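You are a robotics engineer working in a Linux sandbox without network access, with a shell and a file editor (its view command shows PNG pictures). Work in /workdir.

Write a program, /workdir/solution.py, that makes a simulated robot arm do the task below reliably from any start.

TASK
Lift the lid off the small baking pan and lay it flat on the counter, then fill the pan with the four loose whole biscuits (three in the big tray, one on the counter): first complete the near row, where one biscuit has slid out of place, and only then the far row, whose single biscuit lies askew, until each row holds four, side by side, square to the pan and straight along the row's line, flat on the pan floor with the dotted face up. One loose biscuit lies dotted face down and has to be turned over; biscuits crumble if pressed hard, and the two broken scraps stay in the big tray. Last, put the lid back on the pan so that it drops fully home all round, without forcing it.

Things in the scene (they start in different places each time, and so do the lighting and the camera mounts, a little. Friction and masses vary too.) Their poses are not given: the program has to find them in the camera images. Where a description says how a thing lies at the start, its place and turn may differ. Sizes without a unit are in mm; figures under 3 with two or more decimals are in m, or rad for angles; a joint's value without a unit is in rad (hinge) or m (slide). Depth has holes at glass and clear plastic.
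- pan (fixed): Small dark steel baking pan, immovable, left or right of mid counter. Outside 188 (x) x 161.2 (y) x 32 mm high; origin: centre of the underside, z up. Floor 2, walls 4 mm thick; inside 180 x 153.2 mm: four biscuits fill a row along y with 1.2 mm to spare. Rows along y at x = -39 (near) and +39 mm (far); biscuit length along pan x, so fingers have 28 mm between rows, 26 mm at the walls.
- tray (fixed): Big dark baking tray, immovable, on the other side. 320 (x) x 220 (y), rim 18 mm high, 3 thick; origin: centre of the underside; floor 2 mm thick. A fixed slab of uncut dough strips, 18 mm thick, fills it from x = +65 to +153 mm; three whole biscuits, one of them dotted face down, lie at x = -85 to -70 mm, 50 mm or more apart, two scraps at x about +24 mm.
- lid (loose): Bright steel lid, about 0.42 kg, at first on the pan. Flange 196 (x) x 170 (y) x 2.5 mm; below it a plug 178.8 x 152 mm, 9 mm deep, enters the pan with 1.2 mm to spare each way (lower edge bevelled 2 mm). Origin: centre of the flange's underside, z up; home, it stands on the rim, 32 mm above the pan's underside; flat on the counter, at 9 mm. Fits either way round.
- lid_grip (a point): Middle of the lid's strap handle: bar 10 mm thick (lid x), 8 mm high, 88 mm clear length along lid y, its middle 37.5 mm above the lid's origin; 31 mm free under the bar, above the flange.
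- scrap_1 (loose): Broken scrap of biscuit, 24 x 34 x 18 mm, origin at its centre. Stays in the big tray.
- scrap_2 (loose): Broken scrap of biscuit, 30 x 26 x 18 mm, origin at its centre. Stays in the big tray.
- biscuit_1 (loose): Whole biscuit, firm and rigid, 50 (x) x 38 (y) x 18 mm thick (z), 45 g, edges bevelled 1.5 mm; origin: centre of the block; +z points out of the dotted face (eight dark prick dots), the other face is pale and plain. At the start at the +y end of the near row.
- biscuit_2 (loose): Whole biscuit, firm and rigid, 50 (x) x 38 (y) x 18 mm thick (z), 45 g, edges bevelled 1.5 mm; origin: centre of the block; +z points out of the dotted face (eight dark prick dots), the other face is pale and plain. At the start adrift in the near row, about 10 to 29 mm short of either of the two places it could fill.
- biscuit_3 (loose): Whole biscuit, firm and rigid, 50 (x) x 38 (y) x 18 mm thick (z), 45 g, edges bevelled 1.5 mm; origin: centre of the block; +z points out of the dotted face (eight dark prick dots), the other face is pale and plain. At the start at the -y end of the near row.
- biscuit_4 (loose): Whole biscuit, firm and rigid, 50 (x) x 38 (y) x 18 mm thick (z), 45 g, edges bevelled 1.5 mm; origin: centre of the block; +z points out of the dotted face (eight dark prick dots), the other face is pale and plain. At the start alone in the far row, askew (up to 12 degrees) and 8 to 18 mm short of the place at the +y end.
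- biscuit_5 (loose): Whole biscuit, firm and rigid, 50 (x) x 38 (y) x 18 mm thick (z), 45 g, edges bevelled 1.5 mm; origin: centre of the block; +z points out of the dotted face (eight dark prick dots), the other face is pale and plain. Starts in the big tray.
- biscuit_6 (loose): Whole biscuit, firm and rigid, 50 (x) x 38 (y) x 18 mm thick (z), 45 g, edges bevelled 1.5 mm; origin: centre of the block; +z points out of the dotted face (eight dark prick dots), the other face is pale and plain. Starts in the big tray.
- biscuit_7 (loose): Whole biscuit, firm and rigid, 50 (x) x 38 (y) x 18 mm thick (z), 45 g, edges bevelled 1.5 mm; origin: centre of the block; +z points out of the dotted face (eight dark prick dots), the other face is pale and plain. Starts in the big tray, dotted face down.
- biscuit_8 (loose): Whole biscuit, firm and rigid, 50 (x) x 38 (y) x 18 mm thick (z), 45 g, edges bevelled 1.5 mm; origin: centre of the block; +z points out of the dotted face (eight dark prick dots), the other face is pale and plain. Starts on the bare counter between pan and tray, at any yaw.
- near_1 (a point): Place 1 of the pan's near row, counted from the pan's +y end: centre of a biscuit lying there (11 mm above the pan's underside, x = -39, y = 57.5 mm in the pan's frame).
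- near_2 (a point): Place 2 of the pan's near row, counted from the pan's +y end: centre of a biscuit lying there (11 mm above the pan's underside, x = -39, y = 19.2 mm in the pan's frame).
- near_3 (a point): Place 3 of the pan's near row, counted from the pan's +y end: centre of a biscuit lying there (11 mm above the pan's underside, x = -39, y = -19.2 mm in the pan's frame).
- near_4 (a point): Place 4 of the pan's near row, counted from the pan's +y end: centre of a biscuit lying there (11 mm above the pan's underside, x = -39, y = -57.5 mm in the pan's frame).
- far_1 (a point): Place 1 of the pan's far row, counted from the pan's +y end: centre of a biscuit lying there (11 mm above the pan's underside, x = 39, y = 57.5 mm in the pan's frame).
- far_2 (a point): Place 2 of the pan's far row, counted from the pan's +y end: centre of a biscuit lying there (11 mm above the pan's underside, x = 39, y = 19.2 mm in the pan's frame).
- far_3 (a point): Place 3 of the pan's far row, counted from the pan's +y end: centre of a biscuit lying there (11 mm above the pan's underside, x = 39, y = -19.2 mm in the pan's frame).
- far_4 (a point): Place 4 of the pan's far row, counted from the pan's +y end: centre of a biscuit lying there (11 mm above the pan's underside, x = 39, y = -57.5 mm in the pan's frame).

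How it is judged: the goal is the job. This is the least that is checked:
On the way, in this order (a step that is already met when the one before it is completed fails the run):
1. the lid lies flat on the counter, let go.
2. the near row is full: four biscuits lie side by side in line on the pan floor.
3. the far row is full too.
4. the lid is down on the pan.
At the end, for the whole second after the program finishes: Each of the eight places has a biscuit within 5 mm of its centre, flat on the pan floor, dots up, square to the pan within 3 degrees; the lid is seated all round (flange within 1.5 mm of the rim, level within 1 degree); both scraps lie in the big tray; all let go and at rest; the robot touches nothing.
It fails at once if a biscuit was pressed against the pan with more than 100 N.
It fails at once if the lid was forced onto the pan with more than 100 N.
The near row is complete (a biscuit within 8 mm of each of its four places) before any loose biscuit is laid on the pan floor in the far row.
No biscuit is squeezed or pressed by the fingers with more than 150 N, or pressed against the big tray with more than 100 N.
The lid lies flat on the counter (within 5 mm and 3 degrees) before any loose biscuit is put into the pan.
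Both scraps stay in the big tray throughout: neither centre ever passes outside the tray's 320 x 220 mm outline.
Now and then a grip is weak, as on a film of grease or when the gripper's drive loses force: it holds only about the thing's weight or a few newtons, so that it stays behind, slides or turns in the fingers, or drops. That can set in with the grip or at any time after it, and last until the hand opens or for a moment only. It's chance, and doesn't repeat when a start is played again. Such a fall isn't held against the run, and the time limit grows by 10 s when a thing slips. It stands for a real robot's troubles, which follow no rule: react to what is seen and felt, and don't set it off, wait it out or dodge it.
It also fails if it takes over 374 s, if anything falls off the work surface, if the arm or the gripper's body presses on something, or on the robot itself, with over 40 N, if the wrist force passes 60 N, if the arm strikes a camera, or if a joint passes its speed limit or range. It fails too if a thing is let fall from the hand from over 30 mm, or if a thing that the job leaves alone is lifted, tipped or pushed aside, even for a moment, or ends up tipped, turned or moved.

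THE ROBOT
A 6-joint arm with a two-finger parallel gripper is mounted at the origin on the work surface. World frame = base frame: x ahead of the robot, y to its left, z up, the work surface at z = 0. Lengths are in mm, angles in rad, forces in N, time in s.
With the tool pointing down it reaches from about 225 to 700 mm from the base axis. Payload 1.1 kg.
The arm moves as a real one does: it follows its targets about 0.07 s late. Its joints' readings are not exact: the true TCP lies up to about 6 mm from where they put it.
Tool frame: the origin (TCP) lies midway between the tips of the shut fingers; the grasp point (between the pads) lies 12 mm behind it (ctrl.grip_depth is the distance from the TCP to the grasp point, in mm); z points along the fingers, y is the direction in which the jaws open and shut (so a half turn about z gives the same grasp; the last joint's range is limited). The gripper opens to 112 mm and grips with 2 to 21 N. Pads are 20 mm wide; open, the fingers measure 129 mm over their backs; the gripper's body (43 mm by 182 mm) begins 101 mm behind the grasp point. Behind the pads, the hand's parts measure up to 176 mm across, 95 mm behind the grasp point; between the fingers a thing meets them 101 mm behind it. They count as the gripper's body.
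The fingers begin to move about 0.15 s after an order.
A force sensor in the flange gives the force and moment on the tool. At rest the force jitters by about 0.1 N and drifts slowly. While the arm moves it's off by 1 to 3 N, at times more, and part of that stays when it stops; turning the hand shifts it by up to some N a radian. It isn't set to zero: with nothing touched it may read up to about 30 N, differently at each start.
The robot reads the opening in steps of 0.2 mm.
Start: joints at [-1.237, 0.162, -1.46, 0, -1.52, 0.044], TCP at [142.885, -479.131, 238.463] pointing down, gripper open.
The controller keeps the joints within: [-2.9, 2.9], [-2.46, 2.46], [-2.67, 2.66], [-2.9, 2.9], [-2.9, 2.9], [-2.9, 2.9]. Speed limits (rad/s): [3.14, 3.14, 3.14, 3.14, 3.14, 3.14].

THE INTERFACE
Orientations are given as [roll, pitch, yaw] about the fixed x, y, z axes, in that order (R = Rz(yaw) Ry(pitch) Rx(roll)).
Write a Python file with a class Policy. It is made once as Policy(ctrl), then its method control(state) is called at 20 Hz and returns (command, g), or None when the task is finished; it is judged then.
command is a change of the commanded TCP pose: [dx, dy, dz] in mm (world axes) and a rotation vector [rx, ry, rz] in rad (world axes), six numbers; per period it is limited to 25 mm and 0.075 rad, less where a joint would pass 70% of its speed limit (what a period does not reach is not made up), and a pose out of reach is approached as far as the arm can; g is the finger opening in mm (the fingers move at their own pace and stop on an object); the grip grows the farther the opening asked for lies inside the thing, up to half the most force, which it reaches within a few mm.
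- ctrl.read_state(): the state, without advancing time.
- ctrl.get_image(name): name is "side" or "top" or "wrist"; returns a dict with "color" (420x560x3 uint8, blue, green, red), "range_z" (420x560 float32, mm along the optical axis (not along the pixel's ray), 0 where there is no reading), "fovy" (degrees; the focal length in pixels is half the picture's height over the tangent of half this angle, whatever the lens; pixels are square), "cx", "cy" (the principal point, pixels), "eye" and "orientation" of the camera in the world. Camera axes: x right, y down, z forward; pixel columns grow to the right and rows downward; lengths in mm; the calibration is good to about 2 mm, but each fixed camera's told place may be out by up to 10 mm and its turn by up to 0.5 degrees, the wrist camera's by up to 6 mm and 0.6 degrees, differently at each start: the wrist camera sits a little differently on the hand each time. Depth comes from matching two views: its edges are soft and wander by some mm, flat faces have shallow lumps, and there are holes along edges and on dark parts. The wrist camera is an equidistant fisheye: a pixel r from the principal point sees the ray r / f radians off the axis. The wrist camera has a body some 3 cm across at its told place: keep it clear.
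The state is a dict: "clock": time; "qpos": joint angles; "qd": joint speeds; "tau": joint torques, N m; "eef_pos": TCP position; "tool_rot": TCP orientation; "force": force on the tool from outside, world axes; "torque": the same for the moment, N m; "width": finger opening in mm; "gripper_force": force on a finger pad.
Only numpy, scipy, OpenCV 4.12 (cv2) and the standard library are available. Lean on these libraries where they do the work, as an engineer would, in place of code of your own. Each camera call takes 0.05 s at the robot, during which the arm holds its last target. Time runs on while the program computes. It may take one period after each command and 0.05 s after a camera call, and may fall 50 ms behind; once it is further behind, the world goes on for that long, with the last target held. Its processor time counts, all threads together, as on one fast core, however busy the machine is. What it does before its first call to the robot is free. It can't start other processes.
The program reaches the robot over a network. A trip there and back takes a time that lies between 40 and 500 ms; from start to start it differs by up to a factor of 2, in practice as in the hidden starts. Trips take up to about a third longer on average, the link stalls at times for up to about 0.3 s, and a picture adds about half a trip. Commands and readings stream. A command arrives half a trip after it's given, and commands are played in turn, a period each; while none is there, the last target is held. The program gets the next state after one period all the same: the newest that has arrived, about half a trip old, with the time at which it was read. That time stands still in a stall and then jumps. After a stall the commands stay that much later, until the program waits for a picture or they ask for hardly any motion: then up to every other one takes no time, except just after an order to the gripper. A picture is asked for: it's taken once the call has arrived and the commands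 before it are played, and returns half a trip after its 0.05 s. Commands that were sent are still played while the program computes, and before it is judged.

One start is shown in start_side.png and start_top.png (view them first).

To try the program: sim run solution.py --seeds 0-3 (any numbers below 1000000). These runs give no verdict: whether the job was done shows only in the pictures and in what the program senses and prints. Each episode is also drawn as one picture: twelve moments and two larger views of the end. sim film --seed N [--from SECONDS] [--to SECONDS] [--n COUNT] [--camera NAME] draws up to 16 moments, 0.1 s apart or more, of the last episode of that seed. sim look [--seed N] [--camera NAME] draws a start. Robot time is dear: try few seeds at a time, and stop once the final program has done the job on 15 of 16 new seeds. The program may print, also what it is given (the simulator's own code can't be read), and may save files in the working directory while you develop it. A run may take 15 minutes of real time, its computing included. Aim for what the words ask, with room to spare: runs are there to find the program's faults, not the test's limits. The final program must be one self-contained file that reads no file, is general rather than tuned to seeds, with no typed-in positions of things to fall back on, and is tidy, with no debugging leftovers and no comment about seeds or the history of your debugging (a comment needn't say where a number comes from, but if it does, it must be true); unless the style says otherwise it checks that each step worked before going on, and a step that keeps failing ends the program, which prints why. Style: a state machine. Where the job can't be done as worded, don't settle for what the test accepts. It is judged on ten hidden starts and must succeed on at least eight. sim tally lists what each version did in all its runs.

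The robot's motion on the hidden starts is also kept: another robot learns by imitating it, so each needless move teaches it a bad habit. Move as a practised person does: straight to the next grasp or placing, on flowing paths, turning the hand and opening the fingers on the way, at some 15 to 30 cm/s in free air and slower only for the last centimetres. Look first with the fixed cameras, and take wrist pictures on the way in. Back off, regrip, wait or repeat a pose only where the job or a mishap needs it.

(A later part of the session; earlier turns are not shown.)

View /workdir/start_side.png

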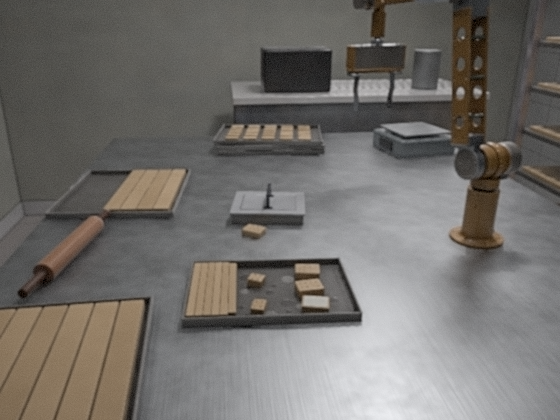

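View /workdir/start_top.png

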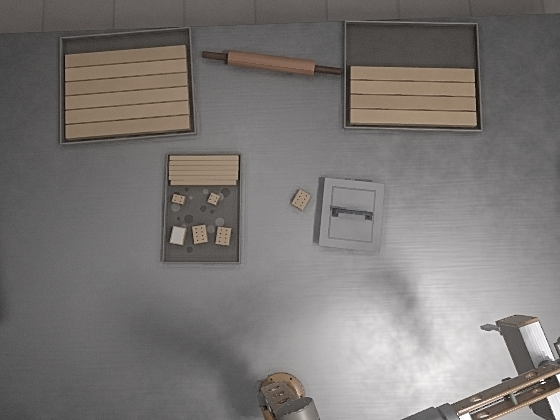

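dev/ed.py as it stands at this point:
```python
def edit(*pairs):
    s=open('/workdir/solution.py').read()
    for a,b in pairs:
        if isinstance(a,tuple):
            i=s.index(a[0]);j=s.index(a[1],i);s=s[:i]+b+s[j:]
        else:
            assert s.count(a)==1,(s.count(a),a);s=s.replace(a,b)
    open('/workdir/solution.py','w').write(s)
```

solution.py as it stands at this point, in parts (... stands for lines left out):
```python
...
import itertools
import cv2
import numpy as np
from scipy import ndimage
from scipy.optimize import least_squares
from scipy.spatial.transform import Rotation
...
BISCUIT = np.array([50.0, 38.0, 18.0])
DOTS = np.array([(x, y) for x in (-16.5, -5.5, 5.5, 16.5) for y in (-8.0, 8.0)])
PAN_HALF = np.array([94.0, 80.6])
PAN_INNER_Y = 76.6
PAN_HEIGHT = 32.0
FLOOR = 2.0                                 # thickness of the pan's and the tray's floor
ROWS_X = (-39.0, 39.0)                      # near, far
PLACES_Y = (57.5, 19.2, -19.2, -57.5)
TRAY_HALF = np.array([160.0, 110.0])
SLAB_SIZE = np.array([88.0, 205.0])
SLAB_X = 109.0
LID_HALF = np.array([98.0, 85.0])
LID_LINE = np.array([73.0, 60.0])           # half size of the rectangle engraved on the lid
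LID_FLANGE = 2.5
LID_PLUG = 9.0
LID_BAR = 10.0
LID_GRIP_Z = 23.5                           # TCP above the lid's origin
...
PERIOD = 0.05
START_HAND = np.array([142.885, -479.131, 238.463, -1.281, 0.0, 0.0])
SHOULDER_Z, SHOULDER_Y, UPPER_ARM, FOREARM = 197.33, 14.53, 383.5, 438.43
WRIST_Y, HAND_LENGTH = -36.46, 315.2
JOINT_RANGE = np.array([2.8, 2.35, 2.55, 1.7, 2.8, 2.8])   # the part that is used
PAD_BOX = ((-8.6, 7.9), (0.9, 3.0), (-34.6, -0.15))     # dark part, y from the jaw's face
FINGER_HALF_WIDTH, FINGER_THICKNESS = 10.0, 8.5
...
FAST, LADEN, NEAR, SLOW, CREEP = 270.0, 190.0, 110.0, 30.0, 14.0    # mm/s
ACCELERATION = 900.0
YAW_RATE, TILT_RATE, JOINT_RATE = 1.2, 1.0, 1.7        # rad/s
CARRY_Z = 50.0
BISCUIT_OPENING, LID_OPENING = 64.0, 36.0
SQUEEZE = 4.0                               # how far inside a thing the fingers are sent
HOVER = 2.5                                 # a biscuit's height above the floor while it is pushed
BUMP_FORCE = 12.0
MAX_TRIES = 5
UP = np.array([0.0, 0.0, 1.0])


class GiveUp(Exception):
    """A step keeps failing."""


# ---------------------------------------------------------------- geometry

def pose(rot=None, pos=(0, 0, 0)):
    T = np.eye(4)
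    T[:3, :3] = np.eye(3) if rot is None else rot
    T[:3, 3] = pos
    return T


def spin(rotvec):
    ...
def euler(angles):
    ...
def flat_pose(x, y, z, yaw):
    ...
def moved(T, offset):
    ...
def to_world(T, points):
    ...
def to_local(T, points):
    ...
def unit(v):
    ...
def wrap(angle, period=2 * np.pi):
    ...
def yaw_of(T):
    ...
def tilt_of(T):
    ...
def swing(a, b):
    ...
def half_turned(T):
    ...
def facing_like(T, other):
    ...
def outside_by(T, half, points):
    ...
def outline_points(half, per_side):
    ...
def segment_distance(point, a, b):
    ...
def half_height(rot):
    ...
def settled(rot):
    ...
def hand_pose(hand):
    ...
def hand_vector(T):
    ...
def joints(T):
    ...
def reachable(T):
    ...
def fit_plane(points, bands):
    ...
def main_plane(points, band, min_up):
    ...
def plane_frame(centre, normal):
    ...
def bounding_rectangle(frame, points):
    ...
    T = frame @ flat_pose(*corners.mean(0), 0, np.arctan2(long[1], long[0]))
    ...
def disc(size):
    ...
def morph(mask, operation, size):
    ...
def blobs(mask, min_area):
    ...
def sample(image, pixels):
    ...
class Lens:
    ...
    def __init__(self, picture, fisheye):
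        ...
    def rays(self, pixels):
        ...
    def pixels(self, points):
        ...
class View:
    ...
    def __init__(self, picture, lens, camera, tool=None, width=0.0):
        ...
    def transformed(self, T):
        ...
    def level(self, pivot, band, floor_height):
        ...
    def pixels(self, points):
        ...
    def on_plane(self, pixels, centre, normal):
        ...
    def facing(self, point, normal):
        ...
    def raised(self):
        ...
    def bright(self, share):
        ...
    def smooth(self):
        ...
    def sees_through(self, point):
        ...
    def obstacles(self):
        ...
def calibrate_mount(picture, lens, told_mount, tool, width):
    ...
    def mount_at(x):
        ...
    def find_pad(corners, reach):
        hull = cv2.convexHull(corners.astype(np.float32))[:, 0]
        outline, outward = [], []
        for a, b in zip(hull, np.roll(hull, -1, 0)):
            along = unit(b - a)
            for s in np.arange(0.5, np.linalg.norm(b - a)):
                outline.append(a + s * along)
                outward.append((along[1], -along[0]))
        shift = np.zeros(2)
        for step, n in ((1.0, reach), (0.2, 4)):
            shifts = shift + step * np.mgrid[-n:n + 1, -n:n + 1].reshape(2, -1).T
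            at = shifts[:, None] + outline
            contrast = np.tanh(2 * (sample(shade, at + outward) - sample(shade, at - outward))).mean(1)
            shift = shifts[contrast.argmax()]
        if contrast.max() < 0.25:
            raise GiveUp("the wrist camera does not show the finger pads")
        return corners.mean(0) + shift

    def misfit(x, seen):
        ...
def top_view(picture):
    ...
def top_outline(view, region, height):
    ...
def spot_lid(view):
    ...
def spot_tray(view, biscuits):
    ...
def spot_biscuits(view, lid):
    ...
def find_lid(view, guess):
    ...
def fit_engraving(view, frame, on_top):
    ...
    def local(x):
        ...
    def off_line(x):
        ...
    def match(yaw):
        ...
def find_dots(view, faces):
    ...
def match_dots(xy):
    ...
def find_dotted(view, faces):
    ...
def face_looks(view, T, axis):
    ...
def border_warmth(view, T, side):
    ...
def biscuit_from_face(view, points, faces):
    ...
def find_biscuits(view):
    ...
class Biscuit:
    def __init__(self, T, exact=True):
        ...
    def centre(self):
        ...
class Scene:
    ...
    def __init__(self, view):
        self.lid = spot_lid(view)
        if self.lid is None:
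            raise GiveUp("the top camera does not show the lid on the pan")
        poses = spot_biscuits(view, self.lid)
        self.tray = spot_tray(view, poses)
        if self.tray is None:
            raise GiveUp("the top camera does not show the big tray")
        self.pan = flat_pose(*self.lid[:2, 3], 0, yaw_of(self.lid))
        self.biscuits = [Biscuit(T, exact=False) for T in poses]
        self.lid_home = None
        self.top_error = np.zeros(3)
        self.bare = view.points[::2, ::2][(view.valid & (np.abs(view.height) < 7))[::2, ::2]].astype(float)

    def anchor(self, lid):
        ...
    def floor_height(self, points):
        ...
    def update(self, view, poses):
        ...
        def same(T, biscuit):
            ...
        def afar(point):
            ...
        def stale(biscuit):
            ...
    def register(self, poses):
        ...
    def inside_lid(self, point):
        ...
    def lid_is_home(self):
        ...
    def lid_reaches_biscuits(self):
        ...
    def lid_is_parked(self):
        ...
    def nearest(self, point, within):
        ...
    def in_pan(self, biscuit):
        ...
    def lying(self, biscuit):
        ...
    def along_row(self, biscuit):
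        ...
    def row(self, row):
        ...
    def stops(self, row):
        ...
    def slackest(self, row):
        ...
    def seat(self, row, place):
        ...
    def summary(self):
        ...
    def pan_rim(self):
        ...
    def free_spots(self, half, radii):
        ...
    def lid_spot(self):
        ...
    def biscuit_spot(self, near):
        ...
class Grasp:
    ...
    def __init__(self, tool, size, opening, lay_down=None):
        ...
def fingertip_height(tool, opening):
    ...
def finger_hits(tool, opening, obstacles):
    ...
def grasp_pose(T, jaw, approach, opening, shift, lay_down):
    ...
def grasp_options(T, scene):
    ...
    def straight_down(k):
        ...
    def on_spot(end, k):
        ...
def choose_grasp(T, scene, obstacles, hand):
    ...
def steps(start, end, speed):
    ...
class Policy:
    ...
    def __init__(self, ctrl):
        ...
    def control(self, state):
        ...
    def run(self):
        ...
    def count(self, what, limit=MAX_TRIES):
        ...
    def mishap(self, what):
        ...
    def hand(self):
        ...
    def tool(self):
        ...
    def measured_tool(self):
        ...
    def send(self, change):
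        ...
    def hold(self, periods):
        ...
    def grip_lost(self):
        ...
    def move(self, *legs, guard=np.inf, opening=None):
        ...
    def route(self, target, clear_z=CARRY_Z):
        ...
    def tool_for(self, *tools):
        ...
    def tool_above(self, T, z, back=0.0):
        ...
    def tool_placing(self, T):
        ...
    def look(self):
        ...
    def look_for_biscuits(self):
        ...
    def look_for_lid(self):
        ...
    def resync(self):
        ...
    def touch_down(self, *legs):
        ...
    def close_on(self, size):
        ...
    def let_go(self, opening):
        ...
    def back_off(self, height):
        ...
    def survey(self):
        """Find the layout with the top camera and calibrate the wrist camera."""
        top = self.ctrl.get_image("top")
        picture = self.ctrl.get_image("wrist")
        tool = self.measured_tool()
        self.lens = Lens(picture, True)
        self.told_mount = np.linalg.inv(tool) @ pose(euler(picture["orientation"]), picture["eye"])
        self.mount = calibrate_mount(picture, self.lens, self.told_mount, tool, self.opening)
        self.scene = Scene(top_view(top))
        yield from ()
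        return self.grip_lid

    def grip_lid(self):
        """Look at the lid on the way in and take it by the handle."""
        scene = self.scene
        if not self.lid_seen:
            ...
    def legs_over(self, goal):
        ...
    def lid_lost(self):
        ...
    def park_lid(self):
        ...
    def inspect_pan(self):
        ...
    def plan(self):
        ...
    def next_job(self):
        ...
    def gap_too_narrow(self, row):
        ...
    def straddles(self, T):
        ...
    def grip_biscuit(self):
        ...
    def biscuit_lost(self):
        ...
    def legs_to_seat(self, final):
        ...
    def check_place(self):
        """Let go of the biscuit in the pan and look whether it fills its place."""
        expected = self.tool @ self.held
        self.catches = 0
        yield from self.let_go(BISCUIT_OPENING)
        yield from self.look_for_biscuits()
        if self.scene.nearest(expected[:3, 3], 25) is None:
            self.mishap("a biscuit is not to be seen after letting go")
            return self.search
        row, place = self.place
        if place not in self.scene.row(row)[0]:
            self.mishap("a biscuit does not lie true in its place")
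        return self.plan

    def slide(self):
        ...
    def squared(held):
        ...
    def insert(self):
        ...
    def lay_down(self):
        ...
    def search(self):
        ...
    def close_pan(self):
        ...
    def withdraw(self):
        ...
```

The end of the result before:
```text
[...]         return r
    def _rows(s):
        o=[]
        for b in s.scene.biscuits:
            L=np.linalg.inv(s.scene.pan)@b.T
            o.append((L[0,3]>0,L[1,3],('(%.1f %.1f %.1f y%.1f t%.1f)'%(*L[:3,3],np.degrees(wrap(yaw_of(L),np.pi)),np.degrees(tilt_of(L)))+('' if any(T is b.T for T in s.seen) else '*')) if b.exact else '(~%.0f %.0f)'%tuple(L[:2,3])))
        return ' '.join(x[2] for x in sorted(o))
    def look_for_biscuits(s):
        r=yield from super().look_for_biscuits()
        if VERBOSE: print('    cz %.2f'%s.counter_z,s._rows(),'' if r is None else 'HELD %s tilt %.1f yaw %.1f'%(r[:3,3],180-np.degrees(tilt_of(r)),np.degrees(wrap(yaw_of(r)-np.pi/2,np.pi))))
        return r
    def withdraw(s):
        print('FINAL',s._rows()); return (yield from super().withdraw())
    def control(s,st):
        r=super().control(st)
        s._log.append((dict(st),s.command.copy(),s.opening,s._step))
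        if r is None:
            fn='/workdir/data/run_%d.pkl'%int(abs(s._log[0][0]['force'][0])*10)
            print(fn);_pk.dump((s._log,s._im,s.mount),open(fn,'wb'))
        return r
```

```bash
cd /workdir && cat > dev/e_final.py <<'EOF'
from ed import edit
edit(('''        yield from self.let_go(BISCUIT_OPENING)
        yield from self.look_for_biscuits()
        if self.scene.nearest(expected[:3, 3], 25) is None:
''','''        yield from self.let_go(BISCUIT_OPENING)
        yield from self.look_for_biscuits()
        if self.scene.nearest(expected[:3, 3], 25) is None:     # an end wall may hide it from so low
            yield from self.move((moved(self.tool, (CARRY_Z - self.hand[2]) * UP), FAST, 0))
            yield from self.look_for_biscuits()
        if self.scene.nearest(expected[:3, 3], 25) is None:
'''),
('''        self.mount = calibrate_mount(picture, self.lens, self.told_mount, tool, self.opening)
        self.scene = Scene(top_view(top))
        yield from ()
        return self.grip_lid
''','''        try:
            self.mount = calibrate_mount(picture, self.lens, self.told_mount, tool, self.opening)
            self.scene = Scene(top_view(top))
        except NotSeen as fault:
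            self.mishap(str(fault))
            yield from self.hold(1)
            return self.survey
        return self.grip_lid
'''),
('''    """A step keeps failing."""
''','''    """A step keeps failing."""


class NotSeen(Exception):
    """The first pictures do not show something that is needed."""
'''),
('raise GiveUp("the wrist camera does not show','raise NotSeen("the wrist camera does not show'),
('raise GiveUp("the top camera does not show the lid','raise NotSeen("the top camera does not show the lid'),
('raise GiveUp("the top camera does not show the big','raise NotSeen("the top camera does not show the big'))
EOF
python3 dev/e_final.py && grep -n "NotSeen" solution.py && sim run solution.py --seeds 103-106 2>&1 | tail -40
```

```text
65:class NotSeen(Exception):
399:            raise NotSeen("the wrist camera does not show the finger pads")
673:            raise NotSeen("the top camera does not show the lid on the pan")
677:            raise NotSeen("the top camera does not show the big tray")
1229:        except NotSeen as fault:
seed 103: ran (90.02 s, 0.82 s of it while the program computed)
  peaks (forces smoothed over 0.04 s; joint_speed as a share of its limit): {'wrist_N': 6.59, 'joint_speed': 0.55}
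  printed:
    Done. 8 biscuits lie within 0.9 mm and 1.2 deg of their places; the lid is 0.3 mm above the rim, tilted 0.1 deg.
seed 104: ran (86.24 s, 0.39 s of it while the program computed)
  peaks (forces smoothed over 0.04 s; joint_speed as a share of its limit): {'wrist_N': 6.22, 'joint_speed': 0.48}
  printed:
    28.6 s: a biscuit does not lie true in its place
    Done. 8 biscuits lie within 0.5 mm and 0.4 deg of their places; the lid is 0.3 mm above the rim, tilted 0.1 deg.
seed 105: ran (93.35 s, 0.53 s of it while the program computed)
  peaks (forces smoothed over 0.04 s; joint_speed as a share of its limit): {'wrist_N': 7.28, 'joint_speed': 0.5}
  printed:
    6.1 s: the lid slipped from the fingers
    Done. 8 biscuits lie within 1.1 mm and 0.1 deg of their places; the lid is 0.2 mm above the rim, tilted 0.1 deg.
seed 106: ran (102.78 s, 0.63 s of it while the program computed)
  peaks (forces smoothed over 0.04 s; joint_speed as a share of its limit): {'wrist_N': 6.58, 'joint_speed': 0.56}
  printed:
    37.2 s: a biscuit slipped from the fingers
    41.0 s: a biscuit slipped from the fingers
    Done. 8 biscuits lie within 1.4 mm and 0.6 deg of their places; the lid is 0.4 mm above the rim, tilted 0.1 deg.
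seed 103 drawn, picture: /workdir/pics/film_43_103.png
seed 104 drawn, picture: /workdir/pics/film_43_104.png
seed 105 drawn, picture: /workdir/pics/film_43_105.png
seed 106 drawn, picture: /workdir/pics/film_43_106.png
4 run
```

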